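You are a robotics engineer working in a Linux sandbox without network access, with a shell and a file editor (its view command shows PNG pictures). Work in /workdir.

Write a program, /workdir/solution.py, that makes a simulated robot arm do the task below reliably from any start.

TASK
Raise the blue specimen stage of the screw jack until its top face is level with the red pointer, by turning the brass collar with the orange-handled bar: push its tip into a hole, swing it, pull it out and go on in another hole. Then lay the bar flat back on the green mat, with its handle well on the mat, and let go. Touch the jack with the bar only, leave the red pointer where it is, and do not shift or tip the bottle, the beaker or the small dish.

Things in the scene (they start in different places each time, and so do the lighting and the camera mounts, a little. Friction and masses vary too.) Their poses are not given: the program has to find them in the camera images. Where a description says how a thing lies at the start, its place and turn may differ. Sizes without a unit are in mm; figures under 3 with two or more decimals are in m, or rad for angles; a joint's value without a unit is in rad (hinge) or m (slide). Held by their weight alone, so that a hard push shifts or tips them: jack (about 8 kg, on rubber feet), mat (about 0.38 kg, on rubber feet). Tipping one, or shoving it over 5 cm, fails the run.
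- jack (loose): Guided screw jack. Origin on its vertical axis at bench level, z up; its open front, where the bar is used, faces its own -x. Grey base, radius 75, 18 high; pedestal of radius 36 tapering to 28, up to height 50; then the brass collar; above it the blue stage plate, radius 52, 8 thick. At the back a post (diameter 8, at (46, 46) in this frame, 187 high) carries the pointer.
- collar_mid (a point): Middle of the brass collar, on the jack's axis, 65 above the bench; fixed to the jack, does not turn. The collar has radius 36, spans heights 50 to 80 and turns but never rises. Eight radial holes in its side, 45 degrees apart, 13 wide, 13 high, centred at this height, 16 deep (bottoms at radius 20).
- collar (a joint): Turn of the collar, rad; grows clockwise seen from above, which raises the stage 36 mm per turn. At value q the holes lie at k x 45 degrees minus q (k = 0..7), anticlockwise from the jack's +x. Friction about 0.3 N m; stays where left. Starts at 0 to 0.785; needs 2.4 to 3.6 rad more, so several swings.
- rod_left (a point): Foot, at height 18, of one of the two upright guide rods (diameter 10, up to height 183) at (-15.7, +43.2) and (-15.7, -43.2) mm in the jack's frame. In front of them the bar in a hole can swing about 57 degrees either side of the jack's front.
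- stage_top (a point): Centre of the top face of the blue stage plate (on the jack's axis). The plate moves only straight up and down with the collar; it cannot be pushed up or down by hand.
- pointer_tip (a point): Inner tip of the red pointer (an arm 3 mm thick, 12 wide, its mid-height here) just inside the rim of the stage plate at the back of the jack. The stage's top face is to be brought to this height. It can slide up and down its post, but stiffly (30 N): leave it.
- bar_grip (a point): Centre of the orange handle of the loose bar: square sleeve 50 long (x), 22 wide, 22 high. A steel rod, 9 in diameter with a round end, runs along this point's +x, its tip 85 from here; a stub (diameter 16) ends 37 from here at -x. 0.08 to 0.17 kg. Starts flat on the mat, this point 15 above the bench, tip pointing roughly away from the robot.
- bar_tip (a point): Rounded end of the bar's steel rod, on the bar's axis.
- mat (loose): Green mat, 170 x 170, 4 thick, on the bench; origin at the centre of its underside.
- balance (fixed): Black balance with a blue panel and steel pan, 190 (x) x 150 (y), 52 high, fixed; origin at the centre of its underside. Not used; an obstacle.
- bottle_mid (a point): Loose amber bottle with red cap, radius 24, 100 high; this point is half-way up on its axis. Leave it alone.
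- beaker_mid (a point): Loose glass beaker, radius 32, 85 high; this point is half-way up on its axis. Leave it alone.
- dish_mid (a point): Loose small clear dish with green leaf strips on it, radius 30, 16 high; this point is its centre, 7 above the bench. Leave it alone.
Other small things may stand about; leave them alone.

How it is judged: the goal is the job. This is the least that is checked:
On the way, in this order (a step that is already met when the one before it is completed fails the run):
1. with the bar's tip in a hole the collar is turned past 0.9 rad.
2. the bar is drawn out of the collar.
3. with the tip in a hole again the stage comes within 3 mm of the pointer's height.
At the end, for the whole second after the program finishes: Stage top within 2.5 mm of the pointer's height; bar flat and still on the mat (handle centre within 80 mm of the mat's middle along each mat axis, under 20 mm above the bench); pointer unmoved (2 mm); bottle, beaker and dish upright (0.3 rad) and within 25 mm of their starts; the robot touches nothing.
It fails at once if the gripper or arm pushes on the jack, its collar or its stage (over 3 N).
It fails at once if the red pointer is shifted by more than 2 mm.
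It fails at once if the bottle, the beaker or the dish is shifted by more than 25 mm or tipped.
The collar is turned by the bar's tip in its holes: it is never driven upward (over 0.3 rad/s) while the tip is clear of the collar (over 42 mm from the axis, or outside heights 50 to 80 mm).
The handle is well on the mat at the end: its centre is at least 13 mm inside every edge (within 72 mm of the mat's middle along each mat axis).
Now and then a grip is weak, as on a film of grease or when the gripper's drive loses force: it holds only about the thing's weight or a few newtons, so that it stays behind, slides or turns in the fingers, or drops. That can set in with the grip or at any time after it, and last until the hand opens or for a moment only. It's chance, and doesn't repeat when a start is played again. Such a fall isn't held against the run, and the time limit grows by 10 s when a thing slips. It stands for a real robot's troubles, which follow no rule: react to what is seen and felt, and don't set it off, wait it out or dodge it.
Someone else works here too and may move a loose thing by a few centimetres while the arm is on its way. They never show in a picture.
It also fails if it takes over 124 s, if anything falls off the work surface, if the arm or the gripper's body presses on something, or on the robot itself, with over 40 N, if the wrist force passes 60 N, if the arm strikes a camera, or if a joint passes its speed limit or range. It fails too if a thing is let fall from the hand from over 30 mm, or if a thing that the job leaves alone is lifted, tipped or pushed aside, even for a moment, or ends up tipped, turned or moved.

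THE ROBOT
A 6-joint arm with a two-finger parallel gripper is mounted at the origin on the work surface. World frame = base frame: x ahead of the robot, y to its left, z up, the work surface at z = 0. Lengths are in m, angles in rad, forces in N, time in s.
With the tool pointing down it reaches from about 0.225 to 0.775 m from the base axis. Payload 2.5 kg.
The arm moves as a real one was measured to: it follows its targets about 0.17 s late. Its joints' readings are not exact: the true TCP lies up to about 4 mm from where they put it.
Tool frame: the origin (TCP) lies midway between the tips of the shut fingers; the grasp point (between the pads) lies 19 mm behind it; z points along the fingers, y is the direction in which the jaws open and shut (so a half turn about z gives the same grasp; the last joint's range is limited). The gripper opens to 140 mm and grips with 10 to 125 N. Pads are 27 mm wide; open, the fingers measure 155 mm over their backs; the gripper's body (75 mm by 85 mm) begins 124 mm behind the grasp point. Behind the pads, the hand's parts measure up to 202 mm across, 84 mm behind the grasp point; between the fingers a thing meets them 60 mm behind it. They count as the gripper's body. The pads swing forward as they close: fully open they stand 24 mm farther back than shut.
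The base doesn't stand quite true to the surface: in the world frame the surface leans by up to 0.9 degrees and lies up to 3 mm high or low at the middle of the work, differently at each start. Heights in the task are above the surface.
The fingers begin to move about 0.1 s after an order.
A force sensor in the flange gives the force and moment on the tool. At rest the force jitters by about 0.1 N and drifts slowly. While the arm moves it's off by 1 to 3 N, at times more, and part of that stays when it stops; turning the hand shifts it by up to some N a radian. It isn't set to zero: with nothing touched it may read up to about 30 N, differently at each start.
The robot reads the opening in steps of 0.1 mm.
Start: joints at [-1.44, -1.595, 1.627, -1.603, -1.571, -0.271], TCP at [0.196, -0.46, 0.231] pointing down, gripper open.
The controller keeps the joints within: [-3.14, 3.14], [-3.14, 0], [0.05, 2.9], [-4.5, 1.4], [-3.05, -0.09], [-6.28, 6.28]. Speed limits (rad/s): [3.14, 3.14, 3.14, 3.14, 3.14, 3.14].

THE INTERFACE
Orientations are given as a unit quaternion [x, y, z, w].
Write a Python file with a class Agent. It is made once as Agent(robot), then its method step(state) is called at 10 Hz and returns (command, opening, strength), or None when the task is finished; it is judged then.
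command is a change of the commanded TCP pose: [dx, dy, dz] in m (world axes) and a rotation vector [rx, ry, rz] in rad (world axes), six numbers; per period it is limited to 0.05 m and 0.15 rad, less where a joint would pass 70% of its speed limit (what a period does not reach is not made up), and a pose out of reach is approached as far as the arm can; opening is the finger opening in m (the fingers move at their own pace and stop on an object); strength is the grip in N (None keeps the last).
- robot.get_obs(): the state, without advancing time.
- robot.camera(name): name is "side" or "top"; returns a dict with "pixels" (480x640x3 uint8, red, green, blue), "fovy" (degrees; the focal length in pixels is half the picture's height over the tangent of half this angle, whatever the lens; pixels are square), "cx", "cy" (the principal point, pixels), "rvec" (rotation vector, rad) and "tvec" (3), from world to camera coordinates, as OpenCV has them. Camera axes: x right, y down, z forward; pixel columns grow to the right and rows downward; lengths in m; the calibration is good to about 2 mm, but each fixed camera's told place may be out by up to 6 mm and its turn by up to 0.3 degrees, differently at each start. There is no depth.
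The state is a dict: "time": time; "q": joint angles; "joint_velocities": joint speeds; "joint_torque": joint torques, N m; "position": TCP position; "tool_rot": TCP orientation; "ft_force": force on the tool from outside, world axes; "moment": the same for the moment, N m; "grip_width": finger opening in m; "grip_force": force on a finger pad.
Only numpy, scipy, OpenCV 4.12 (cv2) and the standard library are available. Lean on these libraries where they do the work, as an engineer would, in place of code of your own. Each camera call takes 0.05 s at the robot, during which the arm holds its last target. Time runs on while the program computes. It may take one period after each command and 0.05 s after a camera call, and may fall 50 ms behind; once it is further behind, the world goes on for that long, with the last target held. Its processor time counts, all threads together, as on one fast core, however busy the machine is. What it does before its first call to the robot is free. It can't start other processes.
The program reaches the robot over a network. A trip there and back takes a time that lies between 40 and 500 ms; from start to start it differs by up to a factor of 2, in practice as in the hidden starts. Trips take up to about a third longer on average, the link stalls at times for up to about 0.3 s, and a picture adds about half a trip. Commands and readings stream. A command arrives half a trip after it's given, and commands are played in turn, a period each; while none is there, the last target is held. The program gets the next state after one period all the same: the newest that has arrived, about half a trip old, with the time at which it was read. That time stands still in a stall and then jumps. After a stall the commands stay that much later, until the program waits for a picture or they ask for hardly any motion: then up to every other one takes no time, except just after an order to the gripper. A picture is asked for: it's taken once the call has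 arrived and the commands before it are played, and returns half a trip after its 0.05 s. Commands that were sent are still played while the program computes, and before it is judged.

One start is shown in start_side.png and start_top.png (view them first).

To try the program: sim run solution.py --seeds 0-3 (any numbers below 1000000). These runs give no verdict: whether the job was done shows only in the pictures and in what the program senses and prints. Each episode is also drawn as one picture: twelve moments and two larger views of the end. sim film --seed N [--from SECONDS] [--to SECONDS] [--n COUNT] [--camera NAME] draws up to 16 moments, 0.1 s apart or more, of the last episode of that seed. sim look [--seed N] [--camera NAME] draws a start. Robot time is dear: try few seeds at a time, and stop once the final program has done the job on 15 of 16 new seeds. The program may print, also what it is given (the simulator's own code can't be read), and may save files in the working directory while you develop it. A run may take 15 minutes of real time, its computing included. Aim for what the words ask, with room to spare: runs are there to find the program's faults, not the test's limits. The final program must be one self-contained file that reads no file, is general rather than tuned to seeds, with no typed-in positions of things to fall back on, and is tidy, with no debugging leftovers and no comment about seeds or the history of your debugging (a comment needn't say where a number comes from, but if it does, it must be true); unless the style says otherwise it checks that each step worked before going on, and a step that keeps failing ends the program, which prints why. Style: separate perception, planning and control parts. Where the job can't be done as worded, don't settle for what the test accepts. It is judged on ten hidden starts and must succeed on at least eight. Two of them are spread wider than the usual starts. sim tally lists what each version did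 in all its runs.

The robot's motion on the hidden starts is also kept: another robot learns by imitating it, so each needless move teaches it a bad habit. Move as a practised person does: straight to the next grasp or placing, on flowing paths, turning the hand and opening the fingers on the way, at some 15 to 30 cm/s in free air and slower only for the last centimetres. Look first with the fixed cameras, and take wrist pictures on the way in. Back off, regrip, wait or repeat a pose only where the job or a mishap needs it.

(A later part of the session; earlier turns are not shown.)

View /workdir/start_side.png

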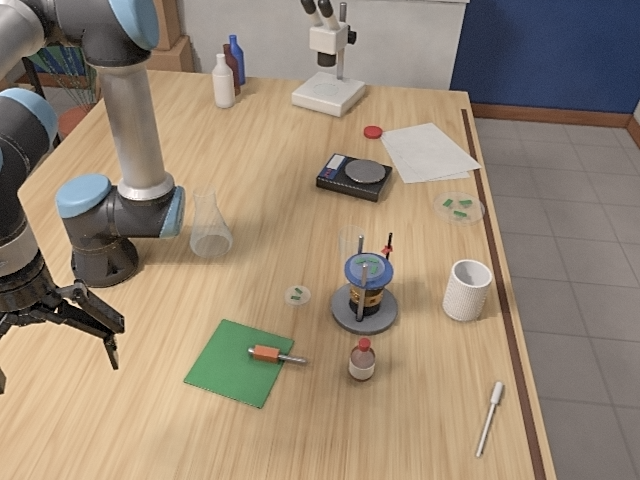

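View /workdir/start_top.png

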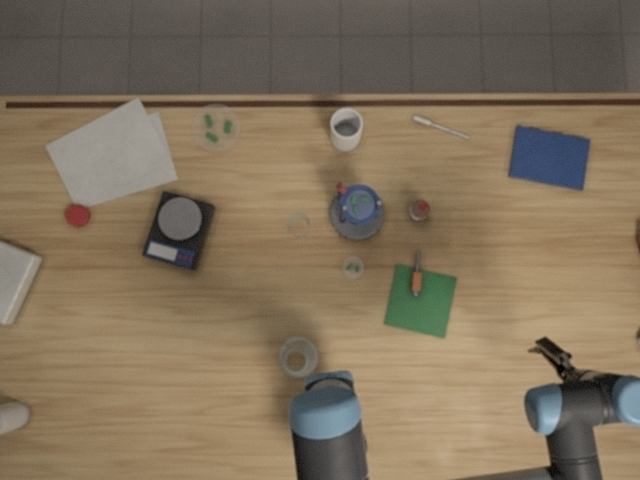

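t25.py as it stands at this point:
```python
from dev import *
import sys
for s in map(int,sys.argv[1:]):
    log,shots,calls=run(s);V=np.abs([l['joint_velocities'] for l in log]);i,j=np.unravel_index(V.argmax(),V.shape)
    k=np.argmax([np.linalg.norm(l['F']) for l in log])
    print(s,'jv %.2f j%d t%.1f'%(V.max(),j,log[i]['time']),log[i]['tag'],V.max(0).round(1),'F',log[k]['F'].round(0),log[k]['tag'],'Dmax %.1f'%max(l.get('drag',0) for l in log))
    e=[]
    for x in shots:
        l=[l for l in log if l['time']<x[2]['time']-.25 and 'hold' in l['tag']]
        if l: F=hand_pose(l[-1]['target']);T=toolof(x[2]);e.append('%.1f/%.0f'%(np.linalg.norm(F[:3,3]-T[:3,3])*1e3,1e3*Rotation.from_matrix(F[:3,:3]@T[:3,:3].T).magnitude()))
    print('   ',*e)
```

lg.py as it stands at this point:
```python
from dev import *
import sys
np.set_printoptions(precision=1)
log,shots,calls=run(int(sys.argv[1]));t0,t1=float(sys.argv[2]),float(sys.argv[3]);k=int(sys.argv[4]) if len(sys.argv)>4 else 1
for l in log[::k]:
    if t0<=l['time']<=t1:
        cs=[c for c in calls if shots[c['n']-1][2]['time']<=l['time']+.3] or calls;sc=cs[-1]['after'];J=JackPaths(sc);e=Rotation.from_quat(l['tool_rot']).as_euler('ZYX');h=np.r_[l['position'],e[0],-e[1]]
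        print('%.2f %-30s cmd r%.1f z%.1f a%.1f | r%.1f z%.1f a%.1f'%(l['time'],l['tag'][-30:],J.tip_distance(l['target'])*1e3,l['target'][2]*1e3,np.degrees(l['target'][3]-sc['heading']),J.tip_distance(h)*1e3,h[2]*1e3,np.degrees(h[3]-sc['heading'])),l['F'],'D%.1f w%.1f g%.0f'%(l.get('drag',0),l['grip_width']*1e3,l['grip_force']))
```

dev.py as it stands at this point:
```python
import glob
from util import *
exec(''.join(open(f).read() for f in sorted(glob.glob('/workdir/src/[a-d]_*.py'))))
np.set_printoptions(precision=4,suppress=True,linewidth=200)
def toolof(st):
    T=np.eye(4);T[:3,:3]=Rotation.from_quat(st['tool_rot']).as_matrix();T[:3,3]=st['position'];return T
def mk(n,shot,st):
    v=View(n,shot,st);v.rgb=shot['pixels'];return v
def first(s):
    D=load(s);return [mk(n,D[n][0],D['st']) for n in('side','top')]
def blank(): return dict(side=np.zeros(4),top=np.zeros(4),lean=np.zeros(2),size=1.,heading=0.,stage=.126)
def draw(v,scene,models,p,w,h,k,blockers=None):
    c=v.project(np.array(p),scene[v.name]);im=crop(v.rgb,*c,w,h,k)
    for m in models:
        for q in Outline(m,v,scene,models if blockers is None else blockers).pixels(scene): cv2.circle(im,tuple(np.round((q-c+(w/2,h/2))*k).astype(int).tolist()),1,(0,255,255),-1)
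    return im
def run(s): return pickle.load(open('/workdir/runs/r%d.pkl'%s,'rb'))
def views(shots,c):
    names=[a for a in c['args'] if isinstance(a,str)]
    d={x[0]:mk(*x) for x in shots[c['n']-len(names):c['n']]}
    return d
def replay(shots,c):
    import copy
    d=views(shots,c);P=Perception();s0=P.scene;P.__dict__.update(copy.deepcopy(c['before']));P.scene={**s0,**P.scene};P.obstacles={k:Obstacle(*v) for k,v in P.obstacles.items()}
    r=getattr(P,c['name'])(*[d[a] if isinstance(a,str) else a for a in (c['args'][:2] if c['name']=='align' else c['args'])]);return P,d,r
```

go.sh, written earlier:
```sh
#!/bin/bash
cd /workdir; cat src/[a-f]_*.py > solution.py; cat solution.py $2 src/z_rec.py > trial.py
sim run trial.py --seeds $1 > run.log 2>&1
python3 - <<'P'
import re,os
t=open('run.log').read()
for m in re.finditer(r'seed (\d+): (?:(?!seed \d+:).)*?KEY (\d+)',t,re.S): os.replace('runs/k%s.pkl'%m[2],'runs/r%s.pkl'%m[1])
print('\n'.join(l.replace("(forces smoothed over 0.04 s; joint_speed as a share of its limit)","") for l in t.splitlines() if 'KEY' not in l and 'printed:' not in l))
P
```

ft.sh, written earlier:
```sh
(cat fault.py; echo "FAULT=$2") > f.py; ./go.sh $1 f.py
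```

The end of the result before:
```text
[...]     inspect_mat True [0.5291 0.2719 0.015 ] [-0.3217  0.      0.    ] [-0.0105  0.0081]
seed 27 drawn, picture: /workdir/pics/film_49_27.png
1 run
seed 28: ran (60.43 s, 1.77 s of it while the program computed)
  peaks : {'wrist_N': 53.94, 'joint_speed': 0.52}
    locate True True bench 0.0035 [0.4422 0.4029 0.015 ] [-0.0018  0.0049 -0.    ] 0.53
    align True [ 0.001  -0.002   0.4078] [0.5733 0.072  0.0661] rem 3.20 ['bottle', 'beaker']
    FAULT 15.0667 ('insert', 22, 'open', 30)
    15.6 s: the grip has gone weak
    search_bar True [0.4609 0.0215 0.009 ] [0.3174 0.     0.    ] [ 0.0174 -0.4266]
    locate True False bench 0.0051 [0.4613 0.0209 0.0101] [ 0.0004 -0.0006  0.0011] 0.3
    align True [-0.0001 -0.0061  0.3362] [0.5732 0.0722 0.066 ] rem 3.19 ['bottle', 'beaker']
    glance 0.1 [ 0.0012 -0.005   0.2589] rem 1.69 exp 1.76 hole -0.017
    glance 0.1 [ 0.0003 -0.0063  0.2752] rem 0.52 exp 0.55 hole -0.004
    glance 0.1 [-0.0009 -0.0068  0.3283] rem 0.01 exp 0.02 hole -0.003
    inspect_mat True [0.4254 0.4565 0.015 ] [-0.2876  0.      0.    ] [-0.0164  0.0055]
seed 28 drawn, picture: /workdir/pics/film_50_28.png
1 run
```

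```bash
cd /workdir && python3 t25.py 12 28 27| grep jv; python3 lg.py 28 14 27 1 | awk 'NR%2==0' | cut -c1-140; python3 lg.py 12 12.5 19 2 | cut -c1-140; python3 - <<'E'
from dev import *
a=[]
for s,k in((12,0),(27,0),(28,0)):
    log,shots,calls=run(s);c=[c for c in calls if c['name']=='glance'][k];v=views(shots,c)['side'];sc=c['before']['scene']
    a.append(draw(v,sc,(HELD_BAR,FINGERS),v.tool[:3,3]+v.tool[:3,0]*.03,100,80,6))
save('z.png',grid(a,3))
E
```

View /workdir/pics/film_50_28.png

View /workdir/z.png

```text
12 jv 1.61 j5 t23.4 raise_stage/withdraw/follow [1.  0.7 0.7 0.6 0.4 1.6] F [ -9. -10.  44.] put_down/let_go/hold Dmax 12.9
28 jv 1.62 j5 t38.5 raise_stage/withdraw/follow [1.  0.6 0.6 1.  0.5 1.6] F [-30.  10.  43.] pick_up/feel_for_bench/ease_up/hold Dmax 14.3
27 jv 1.56 j5 t19.6 raise_stage/withdraw/follow [0.7 0.5 0.5 0.7 0.7 1.6] F [-9. -2. 15.] pick_up/feel_for_bench/ease_up/hold Dmax 13.1
14.17 raise_stage/insert/follow      cmd r36.8 z64.9 a42.0 | r53.2 z65.4 a41.6 [ 0.6 -0.7 -1.4] D-0.2 w16.3 g99
14.35 raise_stage/insert/follow      cmd r35.0 z64.9 a42.0 | r44.4 z64.8 a42.0 [ 0.7 -0.9 -0.4] D-0.1 w16.3 g99
14.57 raise_stage/insert/follow      cmd r33.3 z64.9 a42.0 | r39.0 z64.7 a42.0 [-0.8 -1.  -1. ] D-0.2 w16.3 g99
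14.77 raise_stage/insert/follow      cmd r31.5 z64.9 a42.0 | r36.7 z64.7 a42.0 [-0.6 -0.8 -0.6] D-0.1 w16.3 g99
14.96 raise_stage/insert/follow      cmd r30.6 z64.9 a42.0 | r35.0 z64.7 a42.0 [-0.6 -0.5 -0.3] D-0.2 w16.3 g99
15.16 raise_stage/insert/follow      cmd r28.1 z64.9 a42.0 | r33.2 z64.7 a42.0 [-0.3 -0.7 -0.4] D-0.2 w16.3 g99
15.32 raise_stage/insert/follow      cmd r28.1 z64.9 a42.0 | r32.0 z64.7 a42.0 [-0.  -0.6 -0.4] D-0.2 w16.3 g99
15.56 recover/follow                 cmd r28.9 z64.9 a42.0 | r30.3 z64.8 a42.0 [ 0.2 -0.4  2. ] D-0.2 w32.3 g0
15.77 recover/follow                 cmd r39.1 z64.9 a42.0 | r28.5 z64.9 a42.0 [-0.7 -0.8  1. ] D-0.1 w35.0 g0
15.97 recover/follow                 cmd r60.9 z68.5 a42.0 | r27.5 z64.9 a42.0 [-0.1 -1.6  0.7] D-0.1 w35.0 g0
16.17 recover/follow                 cmd r77.9 z78.5 a42.0 | r31.1 z64.8 a42.0 [ 0.4 -0.6  1.2] D-0.2 w35.0 g0
16.36 recover/look/hold              cmd r80.0 z79.9 a42.0 | r42.3 z65.0 a42.0 [ 1.2 -1.1  0.2] D-0.2 w35.0 g0
16.57 recover/search/look/hold       cmd r80.0 z79.9 a42.0 | r63.7 z71.0 a42.0 [0. 0. 0.] D0.0 w35.0 g0
17.27 pick_up/move/follow            cmd r79.8 z79.2 a41.6 | r80.0 z79.9 a42.0 [0. 0. 0.] D0.0 w35.0 g0
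18.62 pick_up/move/follow            cmd r78.0 z74.0 a38.2 | r80.0 z79.9 a42.0 [ 0.3 -0.1  0.2] D-0.0 w35.0 g0
18.82 pick_up/move/follow            cmd r76.3 z68.8 a34.8 | r80.0 z79.8 a42.0 [-0.   0.4 -0.3] D-0.0 w35.0 g0
19.02 pick_up/look/hold              cmd r76.1 z68.1 a34.4 | r79.3 z77.7 a40.6 [-0.6  0.   0.1] D0.1 w35.0 g0
19.23 _up/feel_for_bench/move/follow cmd r74.3 z67.0 a34.4 | r77.5 z72.3 a37.2 [0. 0. 0.] D0.0 w35.0 g0
20.63 _up/feel_for_bench/move/follow cmd r61.7 z56.8 a34.1 | r76.1 z68.1 a34.4 [-0.1 -0.1  0.2] D-0.1 w35.0 g0
20.84 _up/feel_for_bench/move/follow cmd r50.9 z45.0 a33.8 | r75.7 z67.9 a34.4 [0.  0.1 0.5] D-0.1 w35.0 g0
21.03 _up/feel_for_bench/move/follow cmd r44.6 z35.9 a33.7 | r70.9 z64.5 a34.3 [-0.3  0.2  1.5] D-0.1 w35.0 g0
21.23 _up/feel_for_bench/move/follow cmd r40.9 z29.5 a33.7 | r59.2 z53.9 a34.0 [-0.7  1.2  0.5] D-0.0 w35.0 g0
21.44 _up/feel_for_bench/move/follow cmd r38.7 z25.1 a33.7 | r49.4 z42.6 a33.8 [-0.5  0.2  0.5] D-0.0 w46.0 g0
21.61 _up/feel_for_bench/move/follow cmd r37.4 z22.2 a33.7 | r44.8 z36.1 a33.7 [-0.4  0.3 -0.1] D-0.1 w46.0 g0
21.84 _up/feel_for_bench/move/follow cmd r36.5 z20.3 a33.7 | r40.7 z29.0 a33.7 [-1.1  0.9  1.3] D0.1 w46.0 g0
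22.04 _up/feel_for_bench/move/follow cmd r36.1 z19.1 a33.7 | r38.6 z24.8 a33.7 [-0.6  1.   0.7] D0.0 w46.0 g0
22.24 pick_up/feel_for_bench/hold    cmd r36.1 z19.1 a33.7 | r37.3 z22.0 a33.7 [-0.5  0.6  1. ] D-0.1 w46.0 g0
22.44 pick_up/feel_for_bench/hold    cmd r36.1 z19.1 a33.7 | r36.5 z20.1 a33.7 [-0.9  0.7  1.6] D-0.0 w46.0 g0
22.64 pick_up/feel_for_bench/follow  cmd r36.1 z18.4 a33.7 | r36.1 z19.3 a33.7 [-0.4 -0.2 -0.4] D0.1 w46.0 g0
22.84 pick_up/feel_for_bench/follow  cmd r36.1 z17.6 a33.7 | r36.1 z19.1 a33.7 [-0.7 -0.1 -0.2] D-0.0 w46.0 g0
23.02 pick_up/feel_for_bench/follow  cmd r36.1 z16.8 a33.7 | r36.1 z19.0 a33.7 [-0.5 -0.3 -0.4] D-0.0 w46.0 g0
23.23 pick_up/feel_for_bench/follow  cmd r36.1 z16.0 a33.7 | r36.1 z18.3 a33.7 [-0.1 -0.1 -0.4] D-0.0 w46.0 g0
23.44 pick_up/feel_for_bench/follow  cmd r36.1 z15.2 a33.7 | r36.1 z17.5 a33.7 [ 0.1 -0.2 -0.5] D-0.0 w46.0 g0
23.64 pick_up/feel_for_bench/follow  cmd r36.1 z14.4 a33.7 | r36.1 z16.7 a33.7 [-0.2 -0.7 -0.4] D-0.1 w46.0 g0
23.84 pick_up/feel_for_bench/follow  cmd r36.1 z13.7 a33.7 | r36.1 z15.9 a33.7 [-0.1 -0.6 -0.5] D0.0 w46.0 g0
24.04 pick_up/feel_for_bench/follow  cmd r36.1 z12.9 a33.7 | r36.1 z15.1 a33.7 [-0.1 -0.7 -0.5] D-0.0 w46.0 g0
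24.23 pick_up/feel_for_bench/follow  cmd r36.1 z12.1 a33.7 | r36.1 z14.4 a33.7 [-0.5 -1.1 -0.9] D0.0 w46.0 g0
24.43 pick_up/feel_for_bench/follow  cmd r36.1 z11.3 a33.7 | r36.1 z13.6 a33.7 [-0.4 -1.4 -0.7] D0.0 w46.0 g0
24.63 pick_up/feel_for_bench/follow  cmd r36.1 z10.5 a33.7 | r36.1 z12.8 a33.7 [-0.7 -1.  -0.8] D0.0 w46.0 g0
24.83 pick_up/feel_for_bench/follow  cmd r36.1 z9.7 a33.7 | r36.1 z12.0 a33.7 [-0.5 -0.5 -0.4] D-0.0 w46.0 g0
25.04 pick_up/feel_for_bench/follow  cmd r36.1 z8.9 a33.7 | r36.1 z11.2 a33.7 [-0.6 -0.7 -0.7] D-0.0 w46.0 g0
25.23 pick_up/feel_for_bench/follow  cmd r36.1 z8.1 a33.7 | r36.1 z10.4 a33.7 [-0.5 -0.5 -0.7] D-0.0 w46.0 g0
25.43 pick_up/feel_for_bench/follow  cmd r36.1 z7.3 a33.7 | r36.1 z9.6 a33.7 [-0.2 -0.7 -1.3] D0.0 w46.0 g0
25.62 pick_up/feel_for_bench/follow  cmd r36.1 z6.5 a33.7 | r36.1 z8.9 a33.7 [-0.6 -1.  -0.9] D-0.0 w46.0 g0
25.82 pick_up/feel_for_bench/follow  cmd r36.1 z5.8 a33.7 | r36.1 z8.1 a33.7 [-0.3 -0.7 -1.1] D0.0 w46.0 g0
26.03 pick_up/feel_for_bench/follow  cmd r36.1 z5.0 a33.7 | r36.1 z7.3 a33.7 [-0.6 -0.7 -1.3] D-0.0 w46.0 g0
26.22 /feel_for_bench/ease_up/follow cmd r36.1 z6.6 a33.7 | r36.0 z6.7 a33.7 [-3.7  0.1  5.3] D-0.8 w46.0 g3
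26.43 /feel_for_bench/ease_up/follow cmd r36.1 z13.7 a33.7 | r35.8 z6.3 a33.7 [-17.4   5.1  24.5] D-3.6 w46.0 g13
26.64 up/feel_for_bench/ease_up/hold cmd r36.1 z13.7 a33.7 | r35.6 z6.0 a33.7 [-30.5   9.8  43.5] D-6.5 w46.1 g23
26.83 up/feel_for_bench/ease_up/hold cmd r36.1 z13.7 a33.7 | r36.1 z8.6 a33.7 [-0.1  0.1 -1.9] D-0.1 w46.0 g0
12.99 raise_stage/insert/follow      cmd r88.0 z86.5 a27.0 | r95.5 z91.8 a26.8 [-0.1 -0.1 -0.1] D0.0 w15.9 g99
13.20 raise_stage/insert/follow      cmd r66.8 z72.5 a27.3 | r95.1 z91.6 a26.8 [-0.2 -0.   0.5] D0.1 w15.9 g99
13.39 raise_stage/insert/follow      cmd r50.7 z67.3 a27.4 | r88.8 z87.2 a26.9 [-0.7  0.3  0.7] D-0.1 w15.9 g99
13.60 raise_stage/insert/follow      cmd r41.6 z67.3 a27.4 | r70.3 z74.9 a27.2 [ 0.2 -0.1 -0.6] D0.1 w15.9 g99
13.80 raise_stage/insert/follow      cmd r37.8 z67.3 a27.4 | r54.7 z68.3 a27.4 [-0.8 -0.1  0.5] D0.1 w15.9 g99
14.00 raise_stage/insert/follow      cmd r35.9 z67.3 a27.4 | r44.2 z67.3 a27.4 [-0.4  0.   0.5] D-0.0 w15.9 g99
14.20 raise_stage/insert/follow      cmd r34.1 z67.3 a27.4 | r39.0 z67.2 a27.4 [-0.4  0.1  0.2] D-0.1 w15.9 g99
14.40 raise_stage/insert/follow      cmd r32.4 z67.3 a27.4 | r36.5 z67.2 a27.4 [-0.8 -0.1  0.3] D0.0 w15.9 g99
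14.58 raise_stage/insert/follow      cmd r30.6 z67.3 a27.4 | r35.3 z66.9 a27.4 [-7.5  0.5  1.5] D-0.1 w15.9 g99
14.78 raise_stage/insert/follow      cmd r38.3 z67.3 a27.4 | r34.5 z66.2 a27.4 [-16.3  -0.4   2.7] D0.3 w15.9 g99
15.00 raise_stage/insert/follow      cmd r46.0 z67.3 a27.4 | r33.5 z65.7 a27.4 [-11.9  -0.7  -4.8] D0.4 w15.9 g99
15.19 raise_stage/insert/follow      cmd r46.2 z69.8 a27.4 | r36.4 z66.9 a27.4 [ 0.   0.2 -0.3] D-0.0 w15.9 g99
15.38 raise_stage/insert/follow      cmd r40.4 z71.8 a27.4 | r43.8 z67.3 a27.4 [ 0.   0.1 -0.3] D0.3 w15.9 g99
15.60 raise_stage/insert/follow      cmd r37.3 z71.8 a27.4 | r45.8 z68.7 a27.4 [-0.1  0.8 -0.1] D0.3 w15.9 g99
15.80 raise_stage/insert/follow      cmd r35.6 z71.8 a27.4 | r42.0 z71.3 a27.4 [-0.5  0.1 -0.1] D0.0 w15.9 g99
16.00 raise_stage/insert/follow      cmd r33.9 z71.8 a27.4 | r38.4 z71.7 a27.4 [-0.7  0.3  0.2] D-0.0 w15.9 g99
16.19 raise_stage/insert/follow      cmd r32.2 z71.8 a27.4 | r36.3 z71.7 a27.4 [-0.8 -0.2  0.5] D-0.0 w15.9 g99
16.40 raise_stage/insert/follow      cmd r33.2 z71.8 a27.4 | r35.2 z71.3 a27.4 [-9.5 -0.   2.2] D0.0 w15.9 g99
16.60 raise_stage/insert/follow      cmd r44.2 z71.8 a27.4 | r34.6 z70.5 a27.4 [-19.8  -0.3   3. ] D0.2 w15.9 g99
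16.80 raise_stage/insert/wait_for    cmd r46.0 z71.8 a27.4 | r34.9 z70.5 a27.4 [-11.1   0.2   1.1] D0.3 w15.9 g99
17.00 raise_stage/insert/follow      cmd r45.6 z64.4 a27.4 | r41.2 z71.7 a27.4 [-0.4 -0.  -0.7] D0.2 w15.9 g99
17.19 raise_stage/insert/follow      cmd r39.7 z62.8 a27.4 | r45.4 z71.6 a27.4 [ 0.4 -0.3 -0.2] D0.1 w15.9 g99
17.40 raise_stage/insert/follow      cmd r36.9 z62.8 a27.4 | r45.6 z66.6 a27.4 [-1.2  0.5  0.3] D0.1 w15.9 g99
17.58 raise_stage/insert/follow      cmd r35.1 z62.8 a27.4 | r41.8 z63.3 a27.4 [ 0.1 -0.6  0.5] D0.2 w15.9 g99
17.79 raise_stage/insert/follow      cmd r33.4 z62.8 a27.4 | r38.0 z62.7 a27.4 [-1.3  0.2  0.3] D0.0 w15.9 g99
18.00 raise_stage/insert/follow      cmd r31.6 z62.8 a27.4 | r35.8 z62.7 a27.4 [-0.8 -0.2  0.8] D-0.1 w15.9 g99
18.19 raise_stage/insert/follow      cmd r29.6 z62.8 a27.4 | r34.1 z62.7 a27.4 [-1.5  0.  -0.4] D-0.1 w15.9 g99
18.40 raise_stage/insert/follow      cmd r28.2 z62.8 a27.4 | r32.6 z62.4 a27.4 [-1.8  0.1 -1.8] D0.1 w15.9 g99
18.59 raise_stage/insert/follow      cmd r26.5 z62.8 a27.4 | r30.8 z62.3 a27.4 [-1.6  0.2 -3.2] D-0.0 w15.9 g99
18.79 raise_stage/swing/follow       cmd r25.0 z62.8 a26.8 | r29.1 z62.2 a27.4 [-0.8 -0.4 -3.7] D0.1 w15.9 g99
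19.00 raise_stage/swing/follow       cmd r25.0 z62.7 a21.9 | r27.3 z62.2 a27.4 [-0.9 -0.2 -3.1] D0.1 w15.9 g99
```

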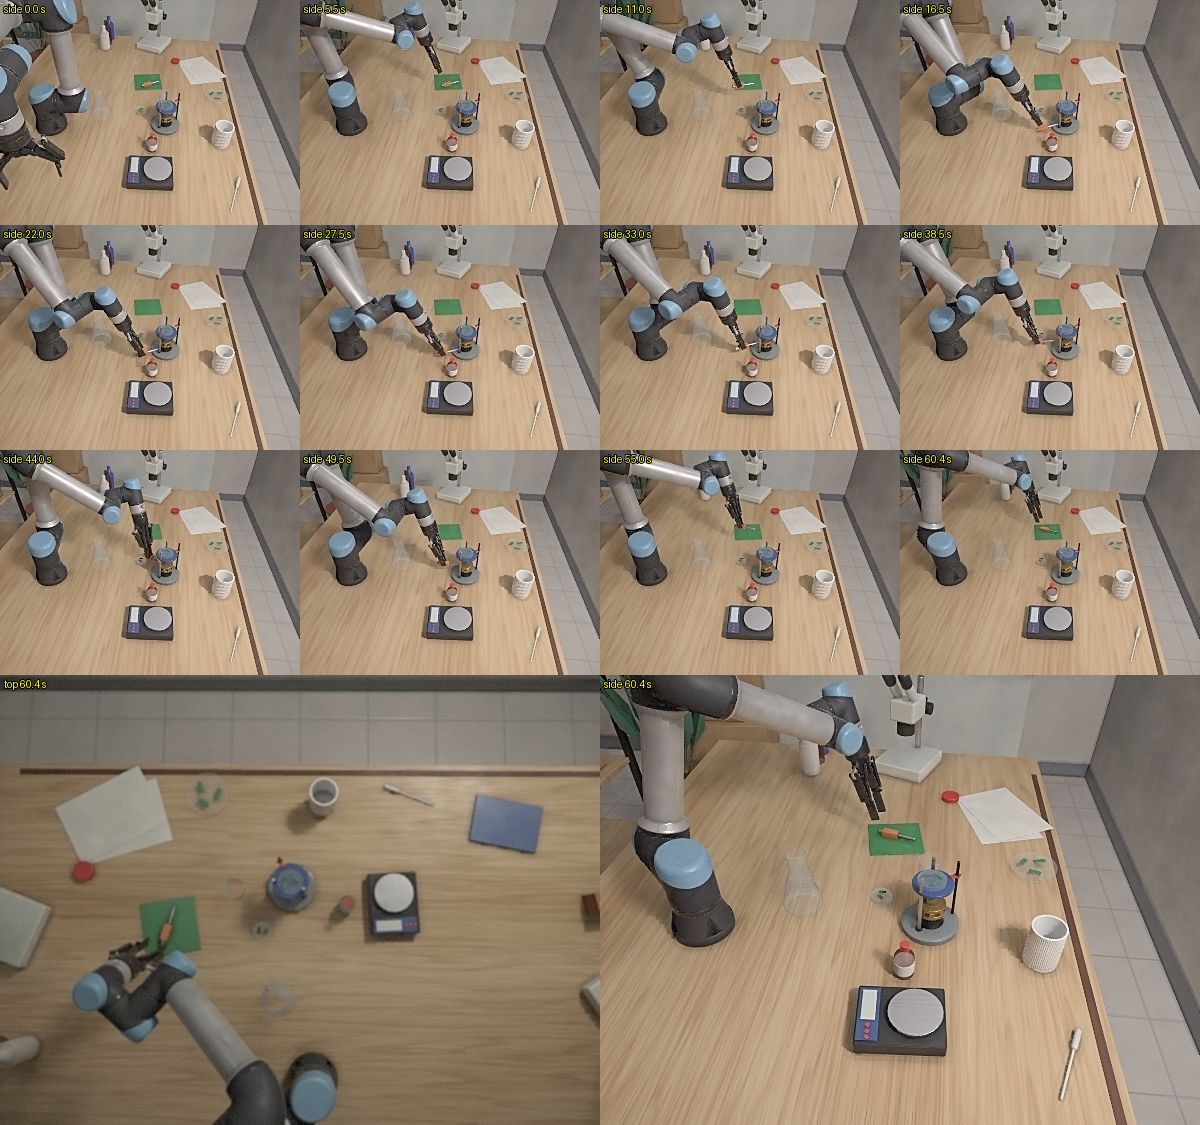

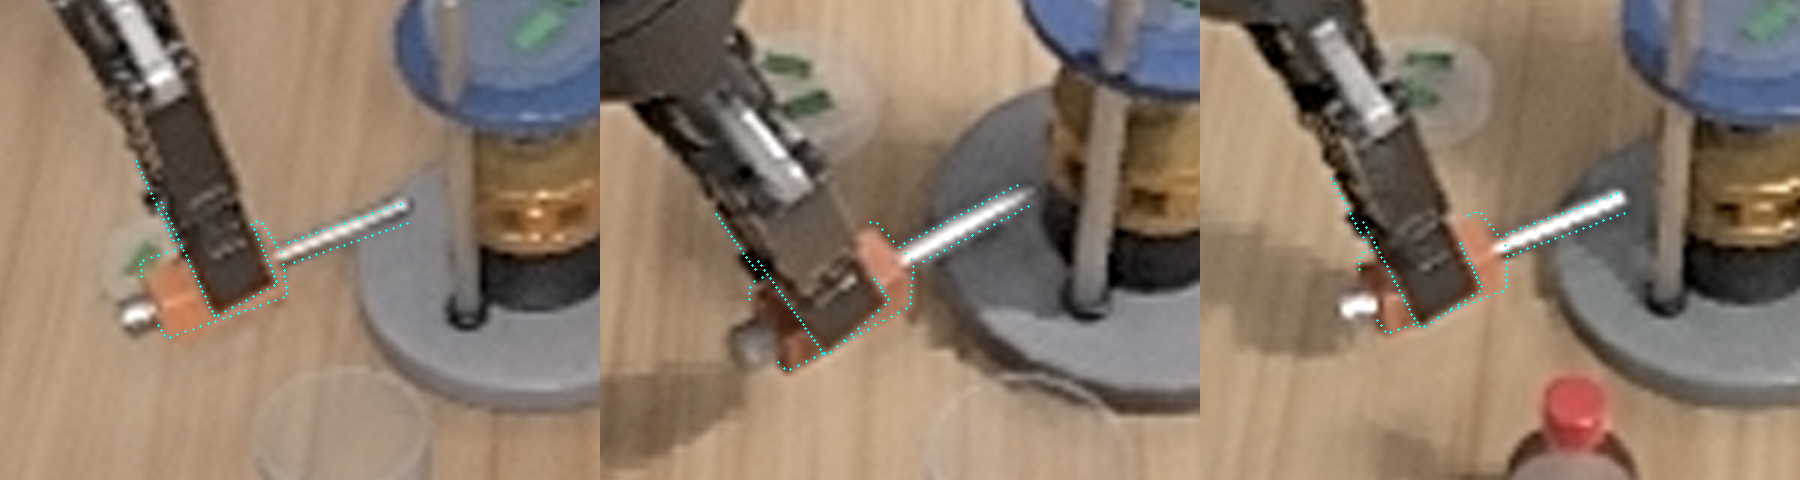

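```bash
cd /workdir && cat src/a_head.py src/e_control.py src/f_task.py
```

```bash
cd /workdir && cat src/c_models.py
```

```bash
cd /workdir && cat src/b_vision.py src/d_plan.py; cat src/z_rec.py go.sh ft.sh ed.py
```

```text
"""Raise the stage of a screw jack to its pointer with a loose bar, then put the bar back.

Perception  fits solid models of the things, and of the robot's own hand, to the edges in the
            two fixed cameras' pictures.  The hand in the picture ties the cameras to the arm.
Planning    chooses holes, strokes and paths.
Control     streams the paths to the arm, watching force and grip.
Task        runs the steps in order, checks each and recovers from a slipped or lost bar.

The pointer overhangs the stage, so the stage is raised until it is felt to touch the pointer's
underside, and no further.

Lengths are in m and angles in rad.  Poses are 4x4 matrices.
"""
from collections import deque, namedtuple
from math import cos, sin

import cv2
import numpy as np
from scipy.interpolate import BSpline
from scipy.optimize import approx_fprime, least_squares
from scipy.spatial.transform import Rotation

# ======================================================================================
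# Geometry
# ======================================================================================

UP = np.array([0.0, 0.0, 1.0])
PERIOD = 0.1

COLLAR_HEIGHT, COLLAR_RADIUS = 0.065, 0.036
HOLE_PITCH, HOLE_WIDTH = np.pi / 4, 0.013
LEAD = 0.036 / (2 * np.pi)      # rise of the stage per rad of the collar
TOUCH_GAP = 0.001               # in pictures, how far the stage is below the pointer's middle when they touch
BAR_TIP, BAR_STUB, HANDLE_HALF = 0.085, 0.037, 0.011
MAT_HALF, MAT_THICKNESS = 0.085, 0.004
PAD_HALF = 0.0135
RESTING_HEIGHT = MAT_THICKNESS + HANDLE_HALF

# A grip is the TCP's place along and above the bar's axis and the hand's backward lean.
# Leaning back keeps the wrist clear of the jack and lets the top camera see the bar.
GRIP = np.array([0.003, -0.001, np.radians(20)])


class Failure(Exception):
    """The job cannot go on."""


def pose(position=(0, 0, 0), yaw=0.0, pitch=0.0, roll=0.0):
    """A frame turned about z, then its own y (positive dips its x axis), then its own x."""
    cy, sy, cp, sp, cr, sr = cos(yaw), sin(yaw), cos(pitch), sin(pitch), cos(roll), sin(roll)
    return np.array([[cy * cp, cy * sp * sr - sy * cr, cy * sp * cr + sy * sr, position[0]],
                     [sy * cp, sy * sp * sr + cy * cr, sy * sp * cr - cy * sr, position[1]],
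                     [-sp, cp * sr, cp * cr, position[2]],
                     [0.0, 0.0, 0.0, 1.0]])


def tool_pose(state):
    frame = pose(state["position"])
    frame[:3, :3] = Rotation.from_quat(np.array(state["tool_rot"])).as_matrix()
    return frame


def carry(frame, points):
    """Points given in a frame (or a stack of frames), in world coordinates."""
    return points @ np.swapaxes(frame[..., :3, :3], -1, -2) + frame[..., None, :3, 3]


def shifted(frame, offset):
    moved = frame.copy()
    moved[:3, 3] += offset
    return moved


def heading_of(vector):
    return np.arctan2(vector[1], vector[0])


def along(heading):
    return np.array([np.cos(heading), np.sin(heading), 0.0])


def wrap(angle, period=2 * np.pi):
    return (angle + period / 2) % period - period / 2


def unit(vectors):
    return vectors / np.maximum(np.linalg.norm(vectors, axis=-1, keepdims=True), 1e-12)


def tool_in_bar(grip):
    return pose((grip[0], 0, grip[1]), pitch=-grip[2], roll=np.pi)


def bar_in_tool(grip):
    return np.linalg.inv(tool_in_bar(grip))


# ======================================================================================
# Control
# ======================================================================================

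GRIP_STRENGTH, LIGHT_GRIP = 100, 12


class Mishap(Exception):
    """Something went wrong that a fresh grasp can put right."""


class Slip(Mishap):
    """The grip has given way, perhaps only for a moment."""


class Astray(Mishap):
    """The bar has to be searched for."""


class Arm:
    """Streams paths to the robot.  Its motions are generators that yield one command per period."""

    def __init__(self, robot, state):
        self.robot, self.state = robot, state
        self.target, self.frame = self.measured(), tool_pose(state)
        self.opening, self.strength = state["grip_width"], GRIP_STRENGTH
        self.holding = False
        self.weak_will_do = False
        self.trail = deque([self.target], maxlen=3)
        self.tare()

    def update(self, state):
        self.state = state
        self.trail.append(self.measured())

    def measured(self):
        yaw, pitch, _ = Rotation.from_quat(np.array(self.state["tool_rot"])).as_euler("ZYX")
        return np.r_[self.state["position"], yaw, -pitch]

    def tare(self):
        self.zero, self.zero_twist = np.array(self.state["ft_force"]), self.state["moment"][2]

    def force(self):
        """The force on the hand: along the bar, to its left and up."""
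        return (self.state["ft_force"] - self.zero) @ pose(yaw=self.measured()[3])[:3, :3]

    def drag(self):
        """The force against a clockwise swing at the bar's tip.  The moment gives it with the least noise."""
        return (self.zero_twist - self.state["moment"][2]) / (BAR_TIP + WRIST_LENGTH * sin(self.target[4]))

    def has_bar(self):
        return 0.002 < self.state["grip_width"] < 0.034

    def grips_firmly(self):
        """Whether the fingers press hard on something as thick as the handle."""
        return 0.012 < self.state["grip_width"] < 0.034 and self.state["grip_force"] > 0.4 * self.strength

    def command(self, hand):
        frame = hand_pose(hand)
        turn = Rotation.from_matrix(frame[:3, :3] @ self.frame[:3, :3].T).as_rotvec()
        change = np.r_[frame[:3, 3] - self.frame[:3, 3], turn]
        self.target, self.frame = np.array(hand), frame
        return change, self.opening, self.strength

    def check_grip(self):
        if self.holding and not (self.has_bar() if self.weak_will_do else self.grips_firmly()):
            self.holding = False
            raise Slip("the grip has gone weak" if self.has_bar() else "the bar has left the fingers")

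    def hold(self, periods):
        for _ in range(periods):
            yield self.command(self.target)

    def wait_for(self, condition, periods):
        for _ in range(periods):
            if condition():
                return True
            yield self.command(self.target)
        return condition()

    def follow(self, path, stop=lambda: False, ready=lambda hand: True):
        """Plays a path, waiting before a pose until ready(pose).  False if stop() cut it short."""
        for hand in path:
            for _ in range(20):
                self.check_grip()
                if stop():
                    return False
                if ready(hand):
                    break
                yield self.command(self.target)
            else:
                return False
            yield self.command(hand)
        return True

    def feels(self, force):
        return np.linalg.norm(self.force()) > force

    def move(self, path):
        """Plays a path through free air, and backs off from anything it meets."""
        if not (yield from self.follow(path, lambda: self.feels(25))):
            yield from self.back_off()
            raise Mishap("the hand has met something")

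    def back_off(self):
        """Returns to where the hand was just before the latest reading."""
        back = np.array(self.trail[0])
        back[3] = self.target[3] + wrap(back[3] - self.target[3])
        self.holding = False
        yield from self.follow(smooth_path([self.target, back], acceleration=2.0))

    def ease_up(self, rise):
        """Rises from where the hand has met the surface, and waits for the pressure to go."""
        yield from self.follow(smooth_path([self.target, at_height(self.target, self.measured()[2] + rise)]))
        yield from self.hold(4)

    def look(self, *names):
        """Takes pictures once the arm has come to rest."""
        yield from self.hold(2)
        views = {}
        for name in names:
            shot = self.robot.camera(name)
            self.update(self.robot.get_obs())
            views[name] = View(name, shot, self.state)
        self.check_grip()
        self.tare()
        if np.linalg.norm(self.frame[:3, 3] - self.state["position"]) > 0.001:
            self.frame = tool_pose(self.state)    # a command was cut short; the next one makes up for it
        return views


# ======================================================================================
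# Task
# ======================================================================================

USUAL_DRAG, TOUCH_DRAG = 9.0, 1.5    # N at the bar's tip: to turn the collar, and the rise that means touch


class Task:
    """The steps of the job, as generators of commands."""

    def __init__(self, arm):
        self.arm = arm
        self.eyes = Perception()
        self.scene = self.eyes.scene
        self.first_height = self.grasp_height = None
        self.drags = deque([USUAL_DRAG], maxlen=12)
        self.touched = False

    def run(self):
        arm, eyes = self.arm, self.eyes
        eyes.survey(**(yield from arm.look("side", "top")))
        self.first_height = self.scene["stage"]
        trouble = None
        for _ in range(8):
            try:
                if trouble:
                    yield from self.recover(trouble)
                if not (arm.holding or self.level() and eyes.bar_on_mat(MAT_MARGIN)):
                    yield from self.pick_up()
                if arm.holding:
                    if not self.level() and fit_for_work(self.scene["grip"], self.scene):
                        yield from self.raise_stage()
                    yield from self.put_down(self.scene["grip"])
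                if not self.level():
                    raise Mishap("the bar needs a better grip")
                if not eyes.inspect_mat(**(yield from arm.look("top"))):
                    raise Astray("the bar is not well on the mat")
                return
            except Mishap as mishap:
                print(f"{arm.state['time']:.1f} s: {mishap}")
                trouble, arm.holding = mishap, False
        raise Failure(f"after many tries, {trouble}")

    # -- Taking and leaving the bar

    def pick_up(self):
        arm, scene, eyes = self.arm, self.scene, self.eyes
        arm.opening, arm.strength = OPENING, GRIP_STRENGTH
        yield from arm.move(plan_approach(arm.target, plan_viewpoint(scene, eyes.obstacles)))
        if not eyes.locate_bar(**(yield from arm.look("top", "side"))):
            raise Astray("the bar is not where it was")
        scene["grip"], grasp = plan_grasp(scene, eyes.obstacles)
        if not eyes.sure_of_height:
            yield from self.feel_for_bench(grasp)
        elif not (yield from arm.follow(plan_descent(arm.target, grasp), lambda: arm.feels(12))):
            yield from arm.ease_up(0.003)

        arm.opening = 0.0
        yield from arm.hold(3)
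        if not (yield from arm.wait_for(arm.grips_firmly, 10)):
            yield from self.let_go()
            raise Mishap("the fingers have not got a firm hold of the bar")
        self.grasp_height = arm.measured()[2]
        if arm.feels(18):
            yield from arm.ease_up(0.004)
        arm.holding, arm.weak_will_do = True, False

    def feel_for_bench(self, grasp):
        """Finds the height for a grasp with the finger tips, where the pictures have not given it."""
        arm = self.arm
        above = at_height(grasp, max(grasp[2], self.scene["bench"] + HANDLE_HALF) + 0.003)
        yield from arm.move(plan_descent(arm.target, above))
        yield from arm.hold(4)
        arm.tare()
        sinking = smooth_path([above, backed_off(above, 0, -0.022)], 0.004)
        if not (yield from arm.follow(sinking, lambda: arm.feels(3))):
            yield from arm.ease_up(0.007)

    def put_down(self, grip):
        """Lays the bar in the middle of the mat, or straight back if it has only just been lifted."""
        arm, scene = self.arm, self.scene
        if self.over_bar() and self.eyes.bar_on_mat(MAT_MARGIN) and not self.level():
            place, yaw = scene["bar"][:2], arm.target[3]
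        else:
            yaw = np.clip(arm.target[3], -0.35, 0.35)
            place = scene["mat"] - 0.015 * along(yaw)[:2]
        landing = plan_release(scene, place, yaw, grip)
        if np.linalg.norm(arm.target[:2] - place) < 0.07 and abs(arm.target[3] - yaw) < 0.5:
            path = smooth_path([arm.target, *landing], limit=gentle_end)
        else:
            path = JackPaths(scene).to_mat(arm.target, landing)
        near = np.flatnonzero(path[:, 2] < landing[0][2] + 0.012)
        split = near[near > path[:, 2].argmax()].min(initial=len(path))
        yield from arm.move(path[:split])
        arm.holding = False
        if len(landing) > 1:
            arm.strength = LIGHT_GRIP
        yield from arm.follow(path[split:], lambda: arm.feels(15) and arm.measured()[2] < path[-1, 2] + 0.015)
        yield from arm.hold(1)
        yield from self.let_go()
        scene.update(bar=np.r_[place, RESTING_HEIGHT], bar_angles=np.array([yaw, 0, 0]))

    def over_bar(self):
        """Whether the hand is above the place where the bar last lay."""
        return np.linalg.norm(self.arm.target[:2] - self.scene["bar"][:2]) < 0.07

    def let_go(self):
        arm = self.arm
        arm.opening = OPENING
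        yield from arm.hold(3)
        yield from arm.follow(smooth_path([arm.target, backed_off(arm.target, 0.012, 0.03), hovering(arm.target)]))

    def recover(self, trouble):
        """Keeps a bar that is held well again; otherwise gets it out of the hand and finds where it lies."""
        arm, scene, paths = self.arm, self.scene, JackPaths(self.scene)
        if arm.opening == 0:
            if paths.tip_distance(arm.target) < 0.07 and arm.target[2] > 0.05:
                heading = wrap(arm.target[3])
                yield from arm.follow(paths.out_of_hole(arm.target, heading, [paths.parked(heading)]))
            side = (yield from arm.look("side"))["side"]
            if arm.has_bar():
                grip = self.eyes.read_grip(side)
                held_well = arm.grips_firmly() and grip is not None and fit_for_work(grip, scene)
                if isinstance(trouble, Slip) and held_well:
                    scene["grip"], arm.holding, arm.weak_will_do = grip, True, False
                    return
                arm.holding = arm.weak_will_do = True
                yield from self.put_down(grip)
            arm.opening = OPENING
        if isinstance(trouble, Astray) or not self.over_bar():
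            yield from self.search()

    def search(self):
        arm = self.arm
        for _ in range(3):
            if self.eyes.search_bar(**(yield from arm.look("top", "side"))):
                return
            yield from arm.move(plan_step_aside(arm.target))
        raise Failure("the bar is nowhere in sight")

    # -- Working the jack

    def remaining(self):
        """The turn that brings the stage up to the underside of the pointer, which overhangs it."""
        return (self.scene["pointer"] - TOUCH_GAP - self.scene["stage"]) / LEAD

    def level(self):
        return self.remaining() < (0.4 if self.touched else -0.25)

    def next_stroke(self):
        """The job is not finished in the stroke that first takes the collar a radian on."""
        scene = self.scene
        turned = (scene["stage"] - self.first_height) / LEAD
        return plan_stroke(scene["hole"], swing_window(scene, self.eyes.obstacles), self.remaining(), turned > 1.05)

    def raise_stage(self):
        arm = self.arm
        yield from arm.move(JackPaths(self.scene).to_jack(arm.target, self.next_stroke().heading))
        yield from self.align()
        self.eyes.correct_bench(self.grasp_height)
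        misses = 0
        for _ in range(14):
            if self.level():
                return
            stroke = self.next_stroke()
            push = yield from self.insert(stroke.heading)
            if push is None:
                yield from self.swing(stroke)
                yield from self.withdraw()
            else:
                misses += 1
                yield from self.find_hole(stroke.heading, push, misses)
        raise Failure("the stage does not come level with the pointer")

    def align(self):
        """Measures the jack against the bar in the hand."""
        scene, before = self.scene, self.scene["grip"]
        if not self.eyes.align(**(yield from self.arm.look("top", "side"))):
            scene["grip"] = before
            raise Mishap("the bar cannot be made out in the hand")
        if not fit_for_work(scene["grip"], scene):
            raise Mishap("the bar sits badly in the fingers")

    def look_again(self):
        arm, paths = self.arm, JackPaths(self.scene)
        heading = arm.target[3]
        yield from arm.move(paths.path(arm.target, [paths.aimed(heading, 0.07), paths.lookout(heading)]))
        yield from self.align()

    def insert(self, heading):
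        """Pushes the tip into a hole.  If it is stopped, draws back and returns the force it met."""
        arm, paths = self.arm, JackPaths(self.scene)

        def reached():
            return paths.tip_distance(arm.measured())

        def blocked():
            return arm.force()[0] < -8 or arm.feels(20)

        def close_behind(hand):
            return paths.tip_distance(hand) > min(reached(), COLLAR_RADIUS + 0.001) - 0.0055

        if (yield from arm.follow(paths.into_hole(arm.target, heading), blocked, close_behind)):
            yield from arm.wait_for(lambda: blocked() or reached() < 0.0295, 10)
            if not blocked():
                self.centre_height(arm.force()[2])
                return None
        push = arm.force()
        yield from arm.follow(paths.path(arm.target, [paths.aimed(heading, max(reached() + 0.01, 0.046))]))
        yield from arm.wait_for(lambda: not arm.feels(5), 8)
        return push

    def centre_height(self, lift):
        """A tip that has rubbed on the hole's floor or roof is aimed higher or lower next time."""
        if abs(lift) > 2.5:
            self.scene["grip"] = self.scene["grip"] + (0, 0.0015 * np.sign(lift), 0)

    def find_hole(self, heading, push, misses):
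        """Corrects the aim after the tip was stopped.

        A hole's edge pushes the round tip towards the hole.  On plain wall the tip is tried higher
        and lower, then aimed afresh, and then tried further round the collar.
        """
        scene = self.scene
        sideways = push[1:] / max(-push[0], 1.0) - (0.0, 0.2)
        if np.linalg.norm(sideways) > 0.4:
            left, up = 0.003 * unit(sideways)
        elif misses % 5 == 3:
            return (yield from self.look_again())
        else:
            left, up = {1: (0, 0.0045), 2: (0, -0.009), 4: (0.008, 0), 0: (-0.016, 0)}[misses % 5]
        scene["hole"] = heading - left / COLLAR_RADIUS
        scene["grip"] = scene["grip"] + (0, up, 0)

    def swing(self, stroke):
        """Turns the collar.  The last stroke ends when the drag rises as the stage touches the pointer."""
        arm, scene, remaining = self.arm, self.scene, self.remaining()
        start = stroke.heading - BACKLASH
        self.touched = False

        def turned():
            return max(wrap(start - arm.measured()[3]), 0.0)

        def stopped():
            if turned() > 0.1 and remaining - turned() > 0.3:
                self.drags.append(arm.drag())
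            if stroke.last and remaining - turned() < 0.5 and arm.drag() > np.median(self.drags) + TOUCH_DRAG:
                self.touched = True
            return self.touched or arm.feels(32)

        def close_behind(hand):
            return not stroke.last or start - hand[3] < max(turned() + 0.1, 0.6 * remaining + 0.4 * turned())

        path = JackPaths(scene).swing(arm.target, start - stroke.turn, start - remaining if stroke.last else -np.inf)
        try:
            if (yield from arm.follow(path, stopped, close_behind)):
                yield from arm.wait_for(stopped, 6 * stroke.last)
            elif not self.touched:
                yield from arm.back_off()
                raise Mishap("the swing has met too much force")
        finally:
            turn = turned() if self.touched else max(start - arm.target[3], 0.0)
            scene["stage"], scene["hole"] = scene["stage"] + turn * LEAD, stroke.heading - turn

    def withdraw(self):
        """Draws the bar out, and checks stage and grip on the way to the next hole."""
        arm, scene, paths = self.arm, self.scene, JackPaths(self.scene)
        hole, expected = scene["hole"], self.remaining()
        if self.level():
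            onward = [paths.parked(hole)]
        else:
            onward = [paths.aimed(self.next_stroke().heading, TIP_CLEAR + extra) for extra in (0.004, -0.002)]
        yield from arm.follow(paths.out_of_hole(arm.target, hole, onward))

        jack_shift, grip = self.eyes.glance(**(yield from arm.look("side")), expected_hole=hole)
        slipped = grip is None or tip_shift(grip, scene["grip"]) > 0.009
        if jack_shift > 0.0025 or abs(self.remaining() - expected) > 0.35 or slipped and not self.level():
            yield from self.look_again()
        elif slipped and grip is not None:
            scene["grip"] = grip


class Agent:
    def __init__(self, robot):
        self.robot = robot
        self.arm = self.commands = None

    def step(self, state):
        if self.arm is None:
            self.arm = Arm(self.robot, state)
            self.commands = Task(self.arm).run()
        self.arm.update(state)
        try:
            return next(self.commands, None)
        except Failure as failure:
            print(f"Stopped: {failure}")
            return None
```

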